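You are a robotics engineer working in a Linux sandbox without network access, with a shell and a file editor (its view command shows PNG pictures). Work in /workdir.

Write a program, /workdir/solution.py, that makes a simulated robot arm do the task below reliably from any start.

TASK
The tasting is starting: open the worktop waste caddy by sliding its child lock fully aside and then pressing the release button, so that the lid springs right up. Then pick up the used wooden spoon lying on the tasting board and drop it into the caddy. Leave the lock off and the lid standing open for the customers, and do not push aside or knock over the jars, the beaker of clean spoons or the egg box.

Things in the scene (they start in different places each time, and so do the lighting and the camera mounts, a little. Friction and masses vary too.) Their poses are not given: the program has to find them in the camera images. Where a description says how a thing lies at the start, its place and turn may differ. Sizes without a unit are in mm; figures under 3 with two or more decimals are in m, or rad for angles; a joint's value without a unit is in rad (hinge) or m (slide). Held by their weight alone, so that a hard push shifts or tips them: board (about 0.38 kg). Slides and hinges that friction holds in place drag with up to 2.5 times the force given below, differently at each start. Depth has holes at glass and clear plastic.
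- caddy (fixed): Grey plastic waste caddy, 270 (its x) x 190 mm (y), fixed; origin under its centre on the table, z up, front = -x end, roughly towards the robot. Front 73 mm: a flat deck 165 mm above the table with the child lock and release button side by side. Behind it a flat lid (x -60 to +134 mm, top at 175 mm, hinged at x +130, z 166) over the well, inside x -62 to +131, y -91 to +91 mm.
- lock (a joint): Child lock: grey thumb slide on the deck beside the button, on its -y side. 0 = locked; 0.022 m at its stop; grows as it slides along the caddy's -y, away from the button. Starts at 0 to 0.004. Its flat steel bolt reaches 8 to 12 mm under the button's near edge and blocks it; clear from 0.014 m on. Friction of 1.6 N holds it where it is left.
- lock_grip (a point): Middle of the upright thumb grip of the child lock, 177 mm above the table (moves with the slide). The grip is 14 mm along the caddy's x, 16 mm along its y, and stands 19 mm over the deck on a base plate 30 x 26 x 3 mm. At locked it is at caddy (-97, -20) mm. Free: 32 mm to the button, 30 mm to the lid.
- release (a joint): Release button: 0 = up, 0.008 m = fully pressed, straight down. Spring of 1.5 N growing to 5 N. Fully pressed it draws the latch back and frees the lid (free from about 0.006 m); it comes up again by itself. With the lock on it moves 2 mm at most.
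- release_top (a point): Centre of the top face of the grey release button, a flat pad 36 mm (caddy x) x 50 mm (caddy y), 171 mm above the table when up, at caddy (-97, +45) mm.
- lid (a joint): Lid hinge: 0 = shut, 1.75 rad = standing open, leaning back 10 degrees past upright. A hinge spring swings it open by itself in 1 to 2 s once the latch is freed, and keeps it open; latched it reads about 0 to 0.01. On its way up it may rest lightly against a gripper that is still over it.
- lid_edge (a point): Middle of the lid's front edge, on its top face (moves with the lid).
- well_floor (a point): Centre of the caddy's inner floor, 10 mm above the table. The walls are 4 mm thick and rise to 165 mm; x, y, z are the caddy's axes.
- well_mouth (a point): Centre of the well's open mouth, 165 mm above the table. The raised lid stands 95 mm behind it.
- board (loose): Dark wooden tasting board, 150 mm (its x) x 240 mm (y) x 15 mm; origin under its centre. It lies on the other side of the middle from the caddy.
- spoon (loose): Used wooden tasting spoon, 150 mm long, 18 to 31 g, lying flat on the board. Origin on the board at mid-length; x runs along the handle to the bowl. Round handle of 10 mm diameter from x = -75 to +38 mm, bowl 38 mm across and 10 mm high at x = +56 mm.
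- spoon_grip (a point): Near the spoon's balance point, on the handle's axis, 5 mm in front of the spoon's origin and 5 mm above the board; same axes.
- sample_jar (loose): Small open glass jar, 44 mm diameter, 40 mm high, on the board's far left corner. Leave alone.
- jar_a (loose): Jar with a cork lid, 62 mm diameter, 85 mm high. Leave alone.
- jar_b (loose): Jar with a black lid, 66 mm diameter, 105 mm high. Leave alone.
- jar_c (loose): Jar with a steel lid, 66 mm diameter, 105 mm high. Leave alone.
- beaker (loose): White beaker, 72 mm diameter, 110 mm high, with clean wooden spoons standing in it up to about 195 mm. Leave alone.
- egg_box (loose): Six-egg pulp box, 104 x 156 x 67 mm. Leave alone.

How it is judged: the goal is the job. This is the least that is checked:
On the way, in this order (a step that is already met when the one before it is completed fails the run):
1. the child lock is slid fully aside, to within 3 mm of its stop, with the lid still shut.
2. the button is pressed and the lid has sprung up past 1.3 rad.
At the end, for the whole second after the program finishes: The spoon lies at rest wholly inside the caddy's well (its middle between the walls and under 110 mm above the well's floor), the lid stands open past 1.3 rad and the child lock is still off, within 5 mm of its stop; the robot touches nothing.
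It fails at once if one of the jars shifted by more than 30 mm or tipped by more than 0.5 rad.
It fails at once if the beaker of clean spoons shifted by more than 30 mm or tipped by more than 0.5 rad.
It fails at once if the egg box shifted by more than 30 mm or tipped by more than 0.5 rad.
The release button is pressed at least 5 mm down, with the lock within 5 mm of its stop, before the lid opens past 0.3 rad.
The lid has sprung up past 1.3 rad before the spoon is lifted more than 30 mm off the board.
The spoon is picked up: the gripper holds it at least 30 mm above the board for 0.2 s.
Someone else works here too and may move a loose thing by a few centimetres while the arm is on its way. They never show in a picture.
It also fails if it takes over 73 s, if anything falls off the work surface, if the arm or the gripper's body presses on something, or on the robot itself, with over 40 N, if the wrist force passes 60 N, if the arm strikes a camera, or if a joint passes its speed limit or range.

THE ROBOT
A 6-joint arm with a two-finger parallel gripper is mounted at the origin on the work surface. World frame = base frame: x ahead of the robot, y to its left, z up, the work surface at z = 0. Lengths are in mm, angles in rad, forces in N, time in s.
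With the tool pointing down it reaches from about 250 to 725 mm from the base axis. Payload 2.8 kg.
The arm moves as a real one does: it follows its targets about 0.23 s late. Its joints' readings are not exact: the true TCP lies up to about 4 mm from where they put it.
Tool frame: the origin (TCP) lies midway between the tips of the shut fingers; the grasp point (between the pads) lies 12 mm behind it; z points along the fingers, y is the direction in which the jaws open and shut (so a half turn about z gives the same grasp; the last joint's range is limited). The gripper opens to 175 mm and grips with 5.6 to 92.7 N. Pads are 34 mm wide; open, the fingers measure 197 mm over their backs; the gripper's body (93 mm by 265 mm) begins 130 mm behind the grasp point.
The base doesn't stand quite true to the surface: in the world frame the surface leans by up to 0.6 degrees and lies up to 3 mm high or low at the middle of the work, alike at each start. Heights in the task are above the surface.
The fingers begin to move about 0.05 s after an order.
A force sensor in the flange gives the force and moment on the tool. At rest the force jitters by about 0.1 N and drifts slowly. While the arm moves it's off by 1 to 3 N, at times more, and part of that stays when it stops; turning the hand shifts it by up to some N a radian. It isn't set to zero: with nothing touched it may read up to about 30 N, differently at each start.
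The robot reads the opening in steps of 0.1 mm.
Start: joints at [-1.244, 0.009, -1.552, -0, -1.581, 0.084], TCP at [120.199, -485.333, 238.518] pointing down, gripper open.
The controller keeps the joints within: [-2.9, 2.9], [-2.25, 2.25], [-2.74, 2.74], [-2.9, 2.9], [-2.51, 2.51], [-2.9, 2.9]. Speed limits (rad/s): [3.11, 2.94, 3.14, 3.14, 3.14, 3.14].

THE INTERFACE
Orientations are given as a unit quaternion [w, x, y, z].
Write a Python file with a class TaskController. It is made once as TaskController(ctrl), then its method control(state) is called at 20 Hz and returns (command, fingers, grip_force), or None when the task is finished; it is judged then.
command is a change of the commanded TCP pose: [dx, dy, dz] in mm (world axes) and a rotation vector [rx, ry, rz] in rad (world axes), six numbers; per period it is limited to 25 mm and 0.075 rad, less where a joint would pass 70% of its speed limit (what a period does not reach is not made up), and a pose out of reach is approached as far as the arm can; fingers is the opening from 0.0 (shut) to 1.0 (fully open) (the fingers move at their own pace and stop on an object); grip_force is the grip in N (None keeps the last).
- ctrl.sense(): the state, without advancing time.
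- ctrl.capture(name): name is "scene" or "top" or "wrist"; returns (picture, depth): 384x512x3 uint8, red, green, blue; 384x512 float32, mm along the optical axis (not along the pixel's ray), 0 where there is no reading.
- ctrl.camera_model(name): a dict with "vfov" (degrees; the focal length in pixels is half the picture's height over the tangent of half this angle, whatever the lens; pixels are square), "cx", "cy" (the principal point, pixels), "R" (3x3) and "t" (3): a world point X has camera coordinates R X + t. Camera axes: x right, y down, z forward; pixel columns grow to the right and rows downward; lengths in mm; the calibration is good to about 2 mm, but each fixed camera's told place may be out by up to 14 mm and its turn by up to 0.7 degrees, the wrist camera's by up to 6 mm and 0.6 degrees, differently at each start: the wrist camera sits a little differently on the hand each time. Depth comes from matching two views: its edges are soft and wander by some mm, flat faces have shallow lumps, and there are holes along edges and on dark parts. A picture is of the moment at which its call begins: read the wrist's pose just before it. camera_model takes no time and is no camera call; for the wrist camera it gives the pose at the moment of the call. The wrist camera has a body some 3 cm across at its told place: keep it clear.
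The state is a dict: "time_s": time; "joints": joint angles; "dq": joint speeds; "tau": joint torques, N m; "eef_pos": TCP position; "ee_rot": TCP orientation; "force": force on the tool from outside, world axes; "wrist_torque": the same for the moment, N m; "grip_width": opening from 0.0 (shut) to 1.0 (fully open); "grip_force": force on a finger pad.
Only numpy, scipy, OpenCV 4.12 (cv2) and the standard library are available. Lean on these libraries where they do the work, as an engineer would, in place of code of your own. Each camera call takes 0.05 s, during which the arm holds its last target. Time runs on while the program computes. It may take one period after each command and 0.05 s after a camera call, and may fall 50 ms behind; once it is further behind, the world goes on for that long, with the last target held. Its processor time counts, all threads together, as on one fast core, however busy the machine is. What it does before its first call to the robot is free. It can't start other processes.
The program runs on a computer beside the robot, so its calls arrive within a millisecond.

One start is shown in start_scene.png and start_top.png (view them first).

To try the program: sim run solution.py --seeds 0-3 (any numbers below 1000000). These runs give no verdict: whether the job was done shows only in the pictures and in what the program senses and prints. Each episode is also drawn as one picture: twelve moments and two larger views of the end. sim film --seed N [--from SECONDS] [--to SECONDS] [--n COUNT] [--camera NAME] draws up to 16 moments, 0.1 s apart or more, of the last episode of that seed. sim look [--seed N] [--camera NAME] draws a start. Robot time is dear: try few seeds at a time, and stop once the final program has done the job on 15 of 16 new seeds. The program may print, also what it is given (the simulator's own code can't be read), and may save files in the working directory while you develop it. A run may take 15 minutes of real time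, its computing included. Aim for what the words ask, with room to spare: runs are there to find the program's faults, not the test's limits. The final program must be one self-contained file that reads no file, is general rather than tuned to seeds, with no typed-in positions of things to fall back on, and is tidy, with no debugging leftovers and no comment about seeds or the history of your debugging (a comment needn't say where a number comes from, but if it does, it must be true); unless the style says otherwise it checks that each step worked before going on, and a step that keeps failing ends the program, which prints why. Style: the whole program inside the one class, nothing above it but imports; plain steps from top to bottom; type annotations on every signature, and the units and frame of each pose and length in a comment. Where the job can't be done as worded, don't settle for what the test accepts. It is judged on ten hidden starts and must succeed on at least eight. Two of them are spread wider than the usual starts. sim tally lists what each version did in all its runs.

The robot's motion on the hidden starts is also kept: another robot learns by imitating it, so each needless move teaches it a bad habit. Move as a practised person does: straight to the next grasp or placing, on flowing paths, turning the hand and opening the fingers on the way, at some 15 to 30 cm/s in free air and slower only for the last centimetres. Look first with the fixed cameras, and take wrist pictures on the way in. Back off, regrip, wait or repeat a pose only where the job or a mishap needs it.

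View /workdir/start_scene.png

View /workdir/start_top.png

```bash
cd /workdir; ls -la; sim --help; sim run --help; sim look --help; sim film --help; python3 -V; nproc
```

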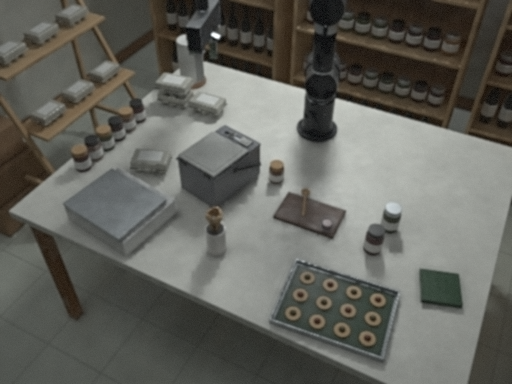

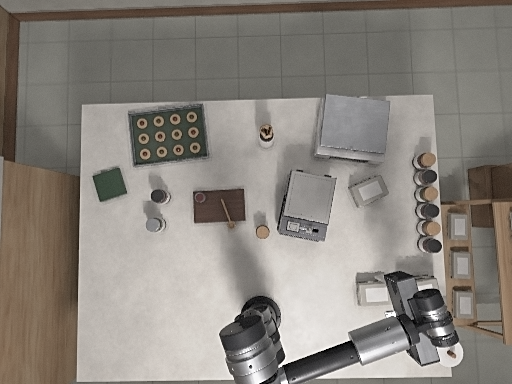

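```text
total 536
drwxr-xr-x  3 agent agent   4096 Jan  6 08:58 .
drwxr-xr-x 23 root  root    4096 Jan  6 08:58 ..
drwxr-xr-x  2 agent agent   4096 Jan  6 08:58 pics
-rw-r--r--  1 agent agent 263565 Jan  1  1970 start_scene.png
-rw-r--r--  1 agent agent 268954 Jan  1  1970 start_top.png
usage: sim [-h] {run,look,film,tally} ...

positional arguments:
  {run,look,film,tally}

options:
  -h, --help            show this help message and exit
usage: sim run [-h] [--seeds SEEDS] [--film] program

positional arguments:
  program

options:
  -h, --help     show this help message and exit
  --seeds SEEDS
  --film
usage: sim look [-h] [--seed SEED] [--camera CAMERA]

options:
  -h, --help       show this help message and exit
  --seed SEED
  --camera CAMERA
usage: sim film [-h] [--seed SEED] [--from START] [--to STOP] [--n N]
                [--camera CAMERA]

options:
  -h, --help       show this help message and exit
  --seed SEED
  --from START
  --to STOP
  --n N
  --camera CAMERA
Python 3.13.15
4
```

```bash
cd /workdir; mkdir -p data; cat > probe0.py <<'E'
import numpy as np, pickle, time, os
class TaskController:
    def __init__(self, ctrl):
        self.c=ctrl
    def control(self, s):
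        d={'state':s}
        for n in ['scene','top','wrist']:
            m=self.c.camera_model(n); im,dp=self.c.capture(n); d[n]=(m,im,dp)
        k=len([f for f in os.listdir('data') if f.startswith('p0_')])
        pickle.dump(d,open(f'data/p0_{k}.pkl','wb'))
        print(k,s); 
        for n in ['scene','top','wrist']: print(n,d[n][0])
        return None
E
sim run probe0.py --seeds 0-7; ls data pics; python3 -c "import matplotlib"
```

```text
seed 0: ran (1.45 s)
  peaks (forces smoothed over 0.04 s; joint_speed as a share of its limit): {'wrist_N': 0.04, 'joint_speed': 0.0}
  printed:
    2 {'time_s': 0.0, 'joints': array([-1.24441635e+00,  8.91737398e-03, -1.55297021e+00,  1.17923196e-04,
           -1.58090405e+00,  8.35571194e-02]), 'dq': array([ 4.99551241e-04, -2.95304193e-04, -1.00630230e-03, -3.29087720e-04,
           -9.93074767e-04, -3.66243553e-05]), 'tau': array([ 1.41618220e-03, -2.59179385e+01,  2.56850684e+01, -1.54457624e+00,
            2.82647332e-02,  4.51671541e-03]), 'eef_pos': array([ 120.12993042, -485.00414029,  237.92273063]), 'ee_rot': array([-3.78053120e-04,  7.87541829e-01, -6.16260907e-01, -4.68977395e-04]), 'force': array([  5.93540372,  11.43031752, -19.14721468]), 'wrist_torque': array([ 0.39673736, -0.02101163,  0.11174723]), 'grip_force': 0.0, 'grip_width': 0.9997084714759347}
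    scene {'vfov': 40.230142707477356, 'cx': 254.70455699203313, 'cy': 189.4084691453369, 'R': array([[-0.44768423,  0.89390709,  0.0225598 ],
           [ 0.61461432,  0.32593852, -0.71834067],
           [-0.64948293, -0.30772421, -0.69532563]]), 't': array([ 231.66509436, -251.59382527, 2382.3290726 ])}
    top {'vfov': 60.15139541432612, 'cx': 254.4817128432562, 'cy': 189.2795889180867, 'R': array([[-0.01305221, -0.99988969, -0.00708891],
           [-0.99683933,  0.01356736, -0.07827695],
           [ 0.07836449,  0.00604482, -0.99690645]]), 't': array([  -4.03022887,  583.69762579, 1514.37760736])}
    wrist {'vfov': 48.55629182264598, 'cx': 257.9509024024897, 'cy': 184.3663441315636, 'R': array([[-9.70552919e-01, -2.40886908e-01, -7.27062287e-04],
           [-2.35834540e-01,  9.49572871e-01,  2.06623894e-01],
           [-4.90825922e-02,  2.00710890e-01, -9.78420175e-01]]), 't': array([ 13.51225113, 464.3037113 , 589.76119043])}
seed 1: ran (1.45 s)
  peaks (forces smoothed over 0.04 s; joint_speed as a share of its limit): {'wrist_N': 0.04, 'joint_speed': 0.0}
  printed:
    0 {'time_s': 0.0, 'joints': array([-1.24439640e+00,  8.93565223e-03, -1.55299802e+00,  9.80705366e-05,
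           -1.58089842e+00,  8.36098739e-02]), 'dq': array([-1.73146106e-04,  1.78900521e-04, -8.62827550e-04,  3.52867676e-05,
            8.78831970e-04,  8.12165214e-04]), 'tau': array([ 3.86453748e-03, -2.59327437e+01,  2.56906564e+01, -1.54289954e+00,
            4.07410068e-02,  1.05145162e-02]), 'eef_pos': array([ 120.12879557, -484.99500808,  237.90086546]), 'ee_rot': array([-3.80828397e-04,  7.87531651e-01, -6.16273894e-01, -4.91350720e-04]), 'force': array([  1.70837188, -10.88083332,  -4.93693596]), 'wrist_torque': array([ 0.03857997, -0.0048756 ,  0.042659  ]), 'grip_force': 0.0, 'grip_width': 0.9997084714759347}
    scene {'vfov': 40.230142707477356, 'cx': 254.70455699203313, 'cy': 189.4084691453369, 'R': array([[-0.43546433,  0.90002062,  0.01826743],
           [ 0.61911443,  0.31415918, -0.71972309],
           [-0.65350451, -0.3021041 , -0.69402087]]), 't': array([ 232.51925611, -281.64868651, 2350.48184263])}
    top {'vfov': 60.15139541432612, 'cx': 254.4817128432562, 'cy': 189.2795889180867, 'R': array([[-0.01990239, -0.99966651, -0.01645477],
           [-0.99604352,  0.0212506 , -0.0862886 ],
           [ 0.08660949,  0.01467232, -0.99613429]]), 't': array([  26.88812741,  569.72836939, 1526.58709275])}
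    wrist {'vfov': 48.55629182264598, 'cx': 257.9509024024897, 'cy': 184.3663441315636, 'R': array([[-9.70552919e-01, -2.40886908e-01, -7.27062287e-04],
           [-2.35834540e-01,  9.49572871e-01,  2.06623894e-01],
           [-4.90825922e-02,  2.00710890e-01, -9.78420175e-01]]), 't': array([ 13.50779378, 464.30237372, 589.76454073])}
seed 2: ran (1.45 s)
  peaks (forces smoothed over 0.04 s; joint_speed as a share of its limit): {'wrist_N': 0.04, 'joint_speed': 0.0}
  printed:
    1 {'time_s': 0.0, 'joints': array([-1.24436956e+00,  8.93633490e-03, -1.55298519e+00,  1.16063308e-04,
           -1.58092012e+00,  8.36258748e-02]), 'dq': array([-0.00029445, -0.00042845,  0.00058646,  0.00042675,  0.00040748,
           -0.00075191]), 'tau': array([ 1.45674176e-03, -2.59426959e+01,  2.56846271e+01, -1.54480132e+00,
            2.92892026e-02, -8.13226510e-03]), 'eef_pos': array([ 120.14756543, -484.98593759,  237.90597641]), 'ee_rot': array([-3.90960321e-04,  7.87535043e-01, -6.16269554e-01, -4.90421025e-04]), 'force': array([ -0.44357389,  -4.15944758, -16.42735826]), 'wrist_torque': array([ 0.06882362, -0.25063792,  0.06340963]), 'grip_force': 0.0, 'grip_width': 0.9997084714759347}
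    scene {'vfov': 40.230142707477356, 'cx': 254.70455699203313, 'cy': 189.4084691453369, 'R': array([[-0.44118714,  0.89741204, -0.00235495],
           [ 0.62405226,  0.30490966, -0.7194365 ],
           [-0.64491293, -0.31887574, -0.69455423]]), 't': array([ 250.26761623, -284.44805637, 2379.15665756])}
    top {'vfov': 60.15139541432612, 'cx': 254.4817128432562, 'cy': 189.2795889180867, 'R': array([[ 0.01336415, -0.99985015,  0.01100341],
           [-0.9961021 , -0.01427199, -0.08704547],
           [ 0.08718946, -0.00979723, -0.99614357]]), 't': array([ -18.11600082,  590.53304188, 1538.88856968])}
    wrist {'vfov': 48.55629182264598, 'cx': 257.9509024024897, 'cy': 184.3663441315636, 'R': array([[-9.70552919e-01, -2.40886908e-01, -7.27062287e-04],
           [-2.35834540e-01,  9.49572871e-01,  2.06623894e-01],
           [-4.90825922e-02,  2.00710890e-01, -9.78420175e-01]]), 't': array([ 13.52262051, 464.30348044, 589.75921786])}
seed 3: ran (1.45 s)
  peaks (forces smoothed over 0.04 s; joint_speed as a share of its limit): {'wrist_N': 0.04, 'joint_speed': 0.0}
  printed:
    3 {'time_s': 0.0, 'joints': array([-1.24438890e+00,  8.93274624e-03, -1.55300511e+00,  1.13796746e-04,
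           -1.58087157e+00,  8.35993649e-02]), 'dq': array([-4.54656023e-04,  4.93458019e-04,  7.43185360e-05,  6.20393531e-04,
           -3.74129026e-04, -5.23469393e-04]), 'tau': array([-7.99291331e-03, -2.59594166e+01,  2.56820836e+01, -1.53213464e+00,
            3.46170023e-02, -1.61853875e-03]), 'eef_pos': array([ 120.14113113, -484.99984398,  237.89799704]), 'ee_rot': array([-3.81192503e-04,  7.87537251e-01, -6.16266748e-01, -4.77565452e-04]), 'force': array([ 5.39030222, -0.02157677,  0.50357579]), 'wrist_torque': array([-0.01416608, -0.06754161,  0.05181769]), 'grip_force': 0.0, 'grip_width': 0.9997084714759347}
    scene {'vfov': 40.230142707477356, 'cx': 254.70455699203313, 'cy': 189.4084691453369, 'R': array([[-4.46972495e-01,  8.94547701e-01, -2.16719123e-05],
           [ 6.21199496e-01,  3.10373045e-01, -7.19569149e-01],
           [-6.43682201e-01, -3.21641080e-01, -6.94420795e-01]]), 't': array([ 272.23776009, -278.10132115, 2376.43653247])}
    top {'vfov': 60.15139541432612, 'cx': 254.4817128432562, 'cy': 189.2795889180867, 'R': array([[ 0.02367295, -0.99967577, -0.00937835],
           [-0.99798827, -0.02307903, -0.0590489 ],
           [ 0.05881331,  0.01075734, -0.99821104]]), 't': array([  -7.08763956,  558.71327995, 1553.45220378])}
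    wrist {'vfov': 48.55629182264598, 'cx': 257.9509024024897, 'cy': 184.3663441315636, 'R': array([[-9.70552919e-01, -2.40886908e-01, -7.27062287e-04],
           [-2.35834540e-01,  9.49572871e-01,  2.06623894e-01],
           [-4.90825922e-02,  2.00710890e-01, -9.78420175e-01]]), 't': array([ 13.51656656, 464.30145895, 589.76417334])}
seed 4: ran (1.45 s)
  peaks (forces smoothed over 0.04 s; joint_speed as a share of its limit): {'wrist_N': 0.04, 'joint_speed': 0.0}
  printed:
    4 {'time_s': 0.0, 'joints': array([-1.24439170e+00,  8.93649191e-03, -1.55299083e+00,  1.29789056e-04,
           -1.58089426e+00,  8.35980053e-02]), 'dq': array([-9.32108401e-05,  2.37772236e-04, -3.08832265e-04, -3.58443383e-04,
           -6.30941089e-04,  1.94772275e-04]), 'tau': array([-5.12255808e-04, -2.59514560e+01,  2.56820330e+01, -1.54032399e+00,
            1.91920925e-02, -6.17777496e-03]), 'eef_pos': array([ 120.14476147, -484.99462497,  237.90240706]), 'ee_rot': array([-3.91208456e-04,  7.87536851e-01, -6.16267253e-01, -4.78256133e-04]), 'force': array([-13.41535826,  -1.12212178,  -4.05789375]), 'wrist_torque': array([-0.06306139,  0.36851561,  0.12652118]), 'grip_force': 0.0, 'grip_width': 0.9997084714759347}
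    scene {'vfov': 40.230142707477356, 'cx': 254.70455699203313, 'cy': 189.4084691453369, 'R': array([[-0.43743371,  0.89924059,  0.00425543],
           [ 0.61184459,  0.30109183, -0.73143004],
           [-0.65901286, -0.31734849, -0.68190321]]), 't': array([ 224.00558876, -238.1312825 , 2393.22790944])}
    top {'vfov': 60.15139541432612, 'cx': 254.4817128432562, 'cy': 189.2795889180867, 'R': array([[ 0.00667461, -0.99976496, -0.02062684],
           [-0.99603368, -0.00481665, -0.08884657],
           [ 0.08872634,  0.02113804, -0.99583172]]), 't': array([   7.57418634,  576.1380041 , 1525.07099529])}
    wrist {'vfov': 48.55629182264598, 'cx': 257.9509024024897, 'cy': 184.3663441315636, 'R': array([[-9.70552919e-01, -2.40886908e-01, -7.27062287e-04],
           [-2.35834540e-01,  9.49572871e-01,  2.06623894e-01],
           [-4.90825922e-02,  2.00710890e-01, -9.78420175e-01]]), 't': array([ 13.5003109 , 464.30254722, 589.76587549])}
seed 5: ran (1.45 s)
  peaks (forces smoothed over 0.04 s; joint_speed as a share of its limit): {'wrist_N': 0.04, 'joint_speed': 0.0}
  printed:
    6 {'time_s': 0.0, 'joints': array([-1.24438740e+00,  8.91534382e-03, -1.55299601e+00,  8.33815992e-05,
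           -1.58089047e+00,  8.35729446e-02]), 'dq': array([ 2.77438362e-04,  1.03406515e-03, -5.06393926e-04, -7.92463079e-04,
            1.17852856e-04, -5.19192721e-05]), 'tau': array([ 6.04523431e-04, -2.59721489e+01,  2.56707244e+01, -1.53512017e+00,
            1.61618179e-02,  5.25692982e-03]), 'eef_pos': array([ 120.12912875, -485.00064974,  237.91270782]), 'ee_rot': array([-3.66395084e-04,  7.87545769e-01, -6.16255867e-01, -4.82717382e-04]), 'force': array([  2.62497746, -13.44773985,  -2.62606494]), 'wrist_torque': array([-0.92125487, -0.09640088, -0.44012608]), 'grip_force': 0.0, 'grip_width': 0.9997084714759347}
    scene {'vfov': 40.230142707477356, 'cx': 254.70455699203313, 'cy': 189.4084691453369, 'R': array([[-0.46892141,  0.8829143 ,  0.02398028],
           [ 0.60141663,  0.3390645 , -0.72341779],
           [-0.64684678, -0.32480395, -0.68999394]]), 't': array([ 285.94029932, -244.65780583, 2372.23807815])}
    top {'vfov': 60.15139541432612, 'cx': 254.4817128432562, 'cy': 189.2795889180867, 'R': array([[-0.0215259 , -0.99975121,  0.00584457],
           [-0.99684968,  0.02101632, -0.07647891],
           [ 0.07633705, -0.00747244, -0.99705407]]), 't': array([   2.24867332,  567.72569254, 1521.29039658])}
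    wrist {'vfov': 48.55629182264598, 'cx': 257.9509024024897, 'cy': 184.3663441315636, 'R': array([[-9.70552919e-01, -2.40886908e-01, -7.27062287e-04],
           [-2.35834540e-01,  9.49572871e-01,  2.06623894e-01],
           [-4.90825922e-02,  2.00710890e-01, -9.78420175e-01]]), 't': array([ 13.52635873, 464.30384718, 589.75769261])}
seed 6: ran (1.45 s)
  peaks (forces smoothed over 0.04 s; joint_speed as a share of its limit): {'wrist_N': 0.04, 'joint_speed': 0.0}
  printed:
    5 {'time_s': 0.0, 'joints': array([-1.24441814e+00,  8.91206796e-03, -1.55299673e+00,  1.05240340e-04,
           -1.58092675e+00,  8.36224323e-02]), 'dq': array([-5.12772472e-04,  8.46117695e-04,  3.95253712e-05, -4.35251756e-04,
           -4.93602200e-04,  2.67345248e-04]), 'tau': array([-4.02306663e-03, -2.59526476e+01,  2.56838801e+01, -1.52974350e+00,
            4.00944931e-02,  5.04916103e-03]), 'eef_pos': array([ 120.11787527, -484.98740272,  237.91289888]), 'ee_rot': array([-3.84775376e-04,  7.87521104e-01, -6.16287369e-01, -4.90827465e-04]), 'force': array([-5.97588778, 15.20376528,  1.69431322]), 'wrist_torque': array([ 0.47353201,  0.22093659, -0.39944536]), 'grip_force': 0.0, 'grip_width': 0.9997084714759347}
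    scene {'vfov': 40.230142707477356, 'cx': 254.70455699203313, 'cy': 189.4084691453369, 'R': array([[-0.44757008,  0.89419218,  0.01006854],
           [ 0.62254499,  0.31964578, -0.71432787],
           [-0.64196476, -0.31344367, -0.69973875]]), 't': array([ 250.41129443, -276.63952298, 2375.26756001])}
    top {'vfov': 60.15139541432612, 'cx': 254.4817128432562, 'cy': 189.2795889180867, 'R': array([[ 1.58590579e-02, -9.99874059e-01, -5.96824914e-04],
           [-9.97481423e-01, -1.57798322e-02, -6.91506087e-02],
           [ 6.91324820e-02,  1.69198527e-03, -9.97606053e-01]]), 't': array([ -28.94970731,  580.40552026, 1531.60162841])}
    wrist {'vfov': 48.55629182264598, 'cx': 257.9509024024897, 'cy': 184.3663441315636, 'R': array([[-9.70552919e-01, -2.40886908e-01, -7.27062287e-04],
           [-2.35834540e-01,  9.49572871e-01,  2.06623894e-01],
           [-4.90825922e-02,  2.00710890e-01, -9.78420175e-01]]), 't': array([ 13.50946175, 464.30150148, 589.7657011 ])}
seed 7: ran (1.45 s)
  peaks (forces smoothed over 0.04 s; joint_speed as a share of its limit): {'wrist_N': 0.04, 'joint_speed': 0.0}
  printed:
    7 {'time_s': 0.0, 'joints': array([-1.24441083e+00,  8.93717215e-03, -1.55300098e+00,  7.57223862e-05,
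           -1.58089410e+00,  8.35794034e-02]), 'dq': array([-3.74802811e-04,  4.41659265e-05,  1.92590606e-05,  1.63379198e-04,
            6.24659236e-04, -5.98926293e-04]), 'tau': array([-8.05422401e-04, -2.59399182e+01,  2.56747289e+01, -1.51897616e+00,
            2.06380793e-02, -1.57008118e-02]), 'eef_pos': array([ 120.11333884, -485.00011028,  237.89976817]), 'ee_rot': array([-3.71539339e-04,  7.87536529e-01, -6.16267661e-01, -4.97535990e-04]), 'force': array([  3.19388589, -10.67916612,   1.18519207]), 'wrist_torque': array([-0.24336556, -0.09022695, -0.10076929]), 'grip_force': 0.0, 'grip_width': 0.9997084714759347}
    scene {'vfov': 40.230142707477356, 'cx': 254.70455699203313, 'cy': 189.4084691453369, 'R': array([[-0.42973677,  0.90293897, -0.0052472 ],
           [ 0.62292223,  0.2922512 , -0.72564256],
           [-0.65367744, -0.31510388, -0.68805185]]), 't': array([ 240.18979115, -259.356996  , 2344.82975007])}
    top {'vfov': 60.15139541432612, 'cx': 254.4817128432562, 'cy': 189.2795889180867, 'R': array([[ 0.03341275, -0.99927815, -0.01807692],
           [-0.99477399, -0.03150526, -0.09711913],
           [ 0.0964795 ,  0.02122746, -0.99510859]]), 't': array([  -7.40899034,  578.74436061, 1507.5950046 ])}
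    wrist {'vfov': 48.55629182264598, 'cx': 257.9509024024897, 'cy': 184.3663441315636, 'R': array([[-9.70552919e-01, -2.40886908e-01, -7.27062287e-04],
           [-2.35834540e-01,  9.49572871e-01,  2.06623894e-01],
           [-4.90825922e-02,  2.00710890e-01, -9.78420175e-01]]), 't': array([ 13.49604928, 464.29801794, 589.77470469])}
8 run
data:
p0_0.pkl
p0_1.pkl
p0_2.pkl
p0_3.pkl
p0_4.pkl
p0_5.pkl
p0_6.pkl
p0_7.pkl

pics:
Traceback (most recent call last):
  File "<string>", line 1, in <module>
    import matplotlib
ModuleNotFoundError: No module named 'matplotlib'
```

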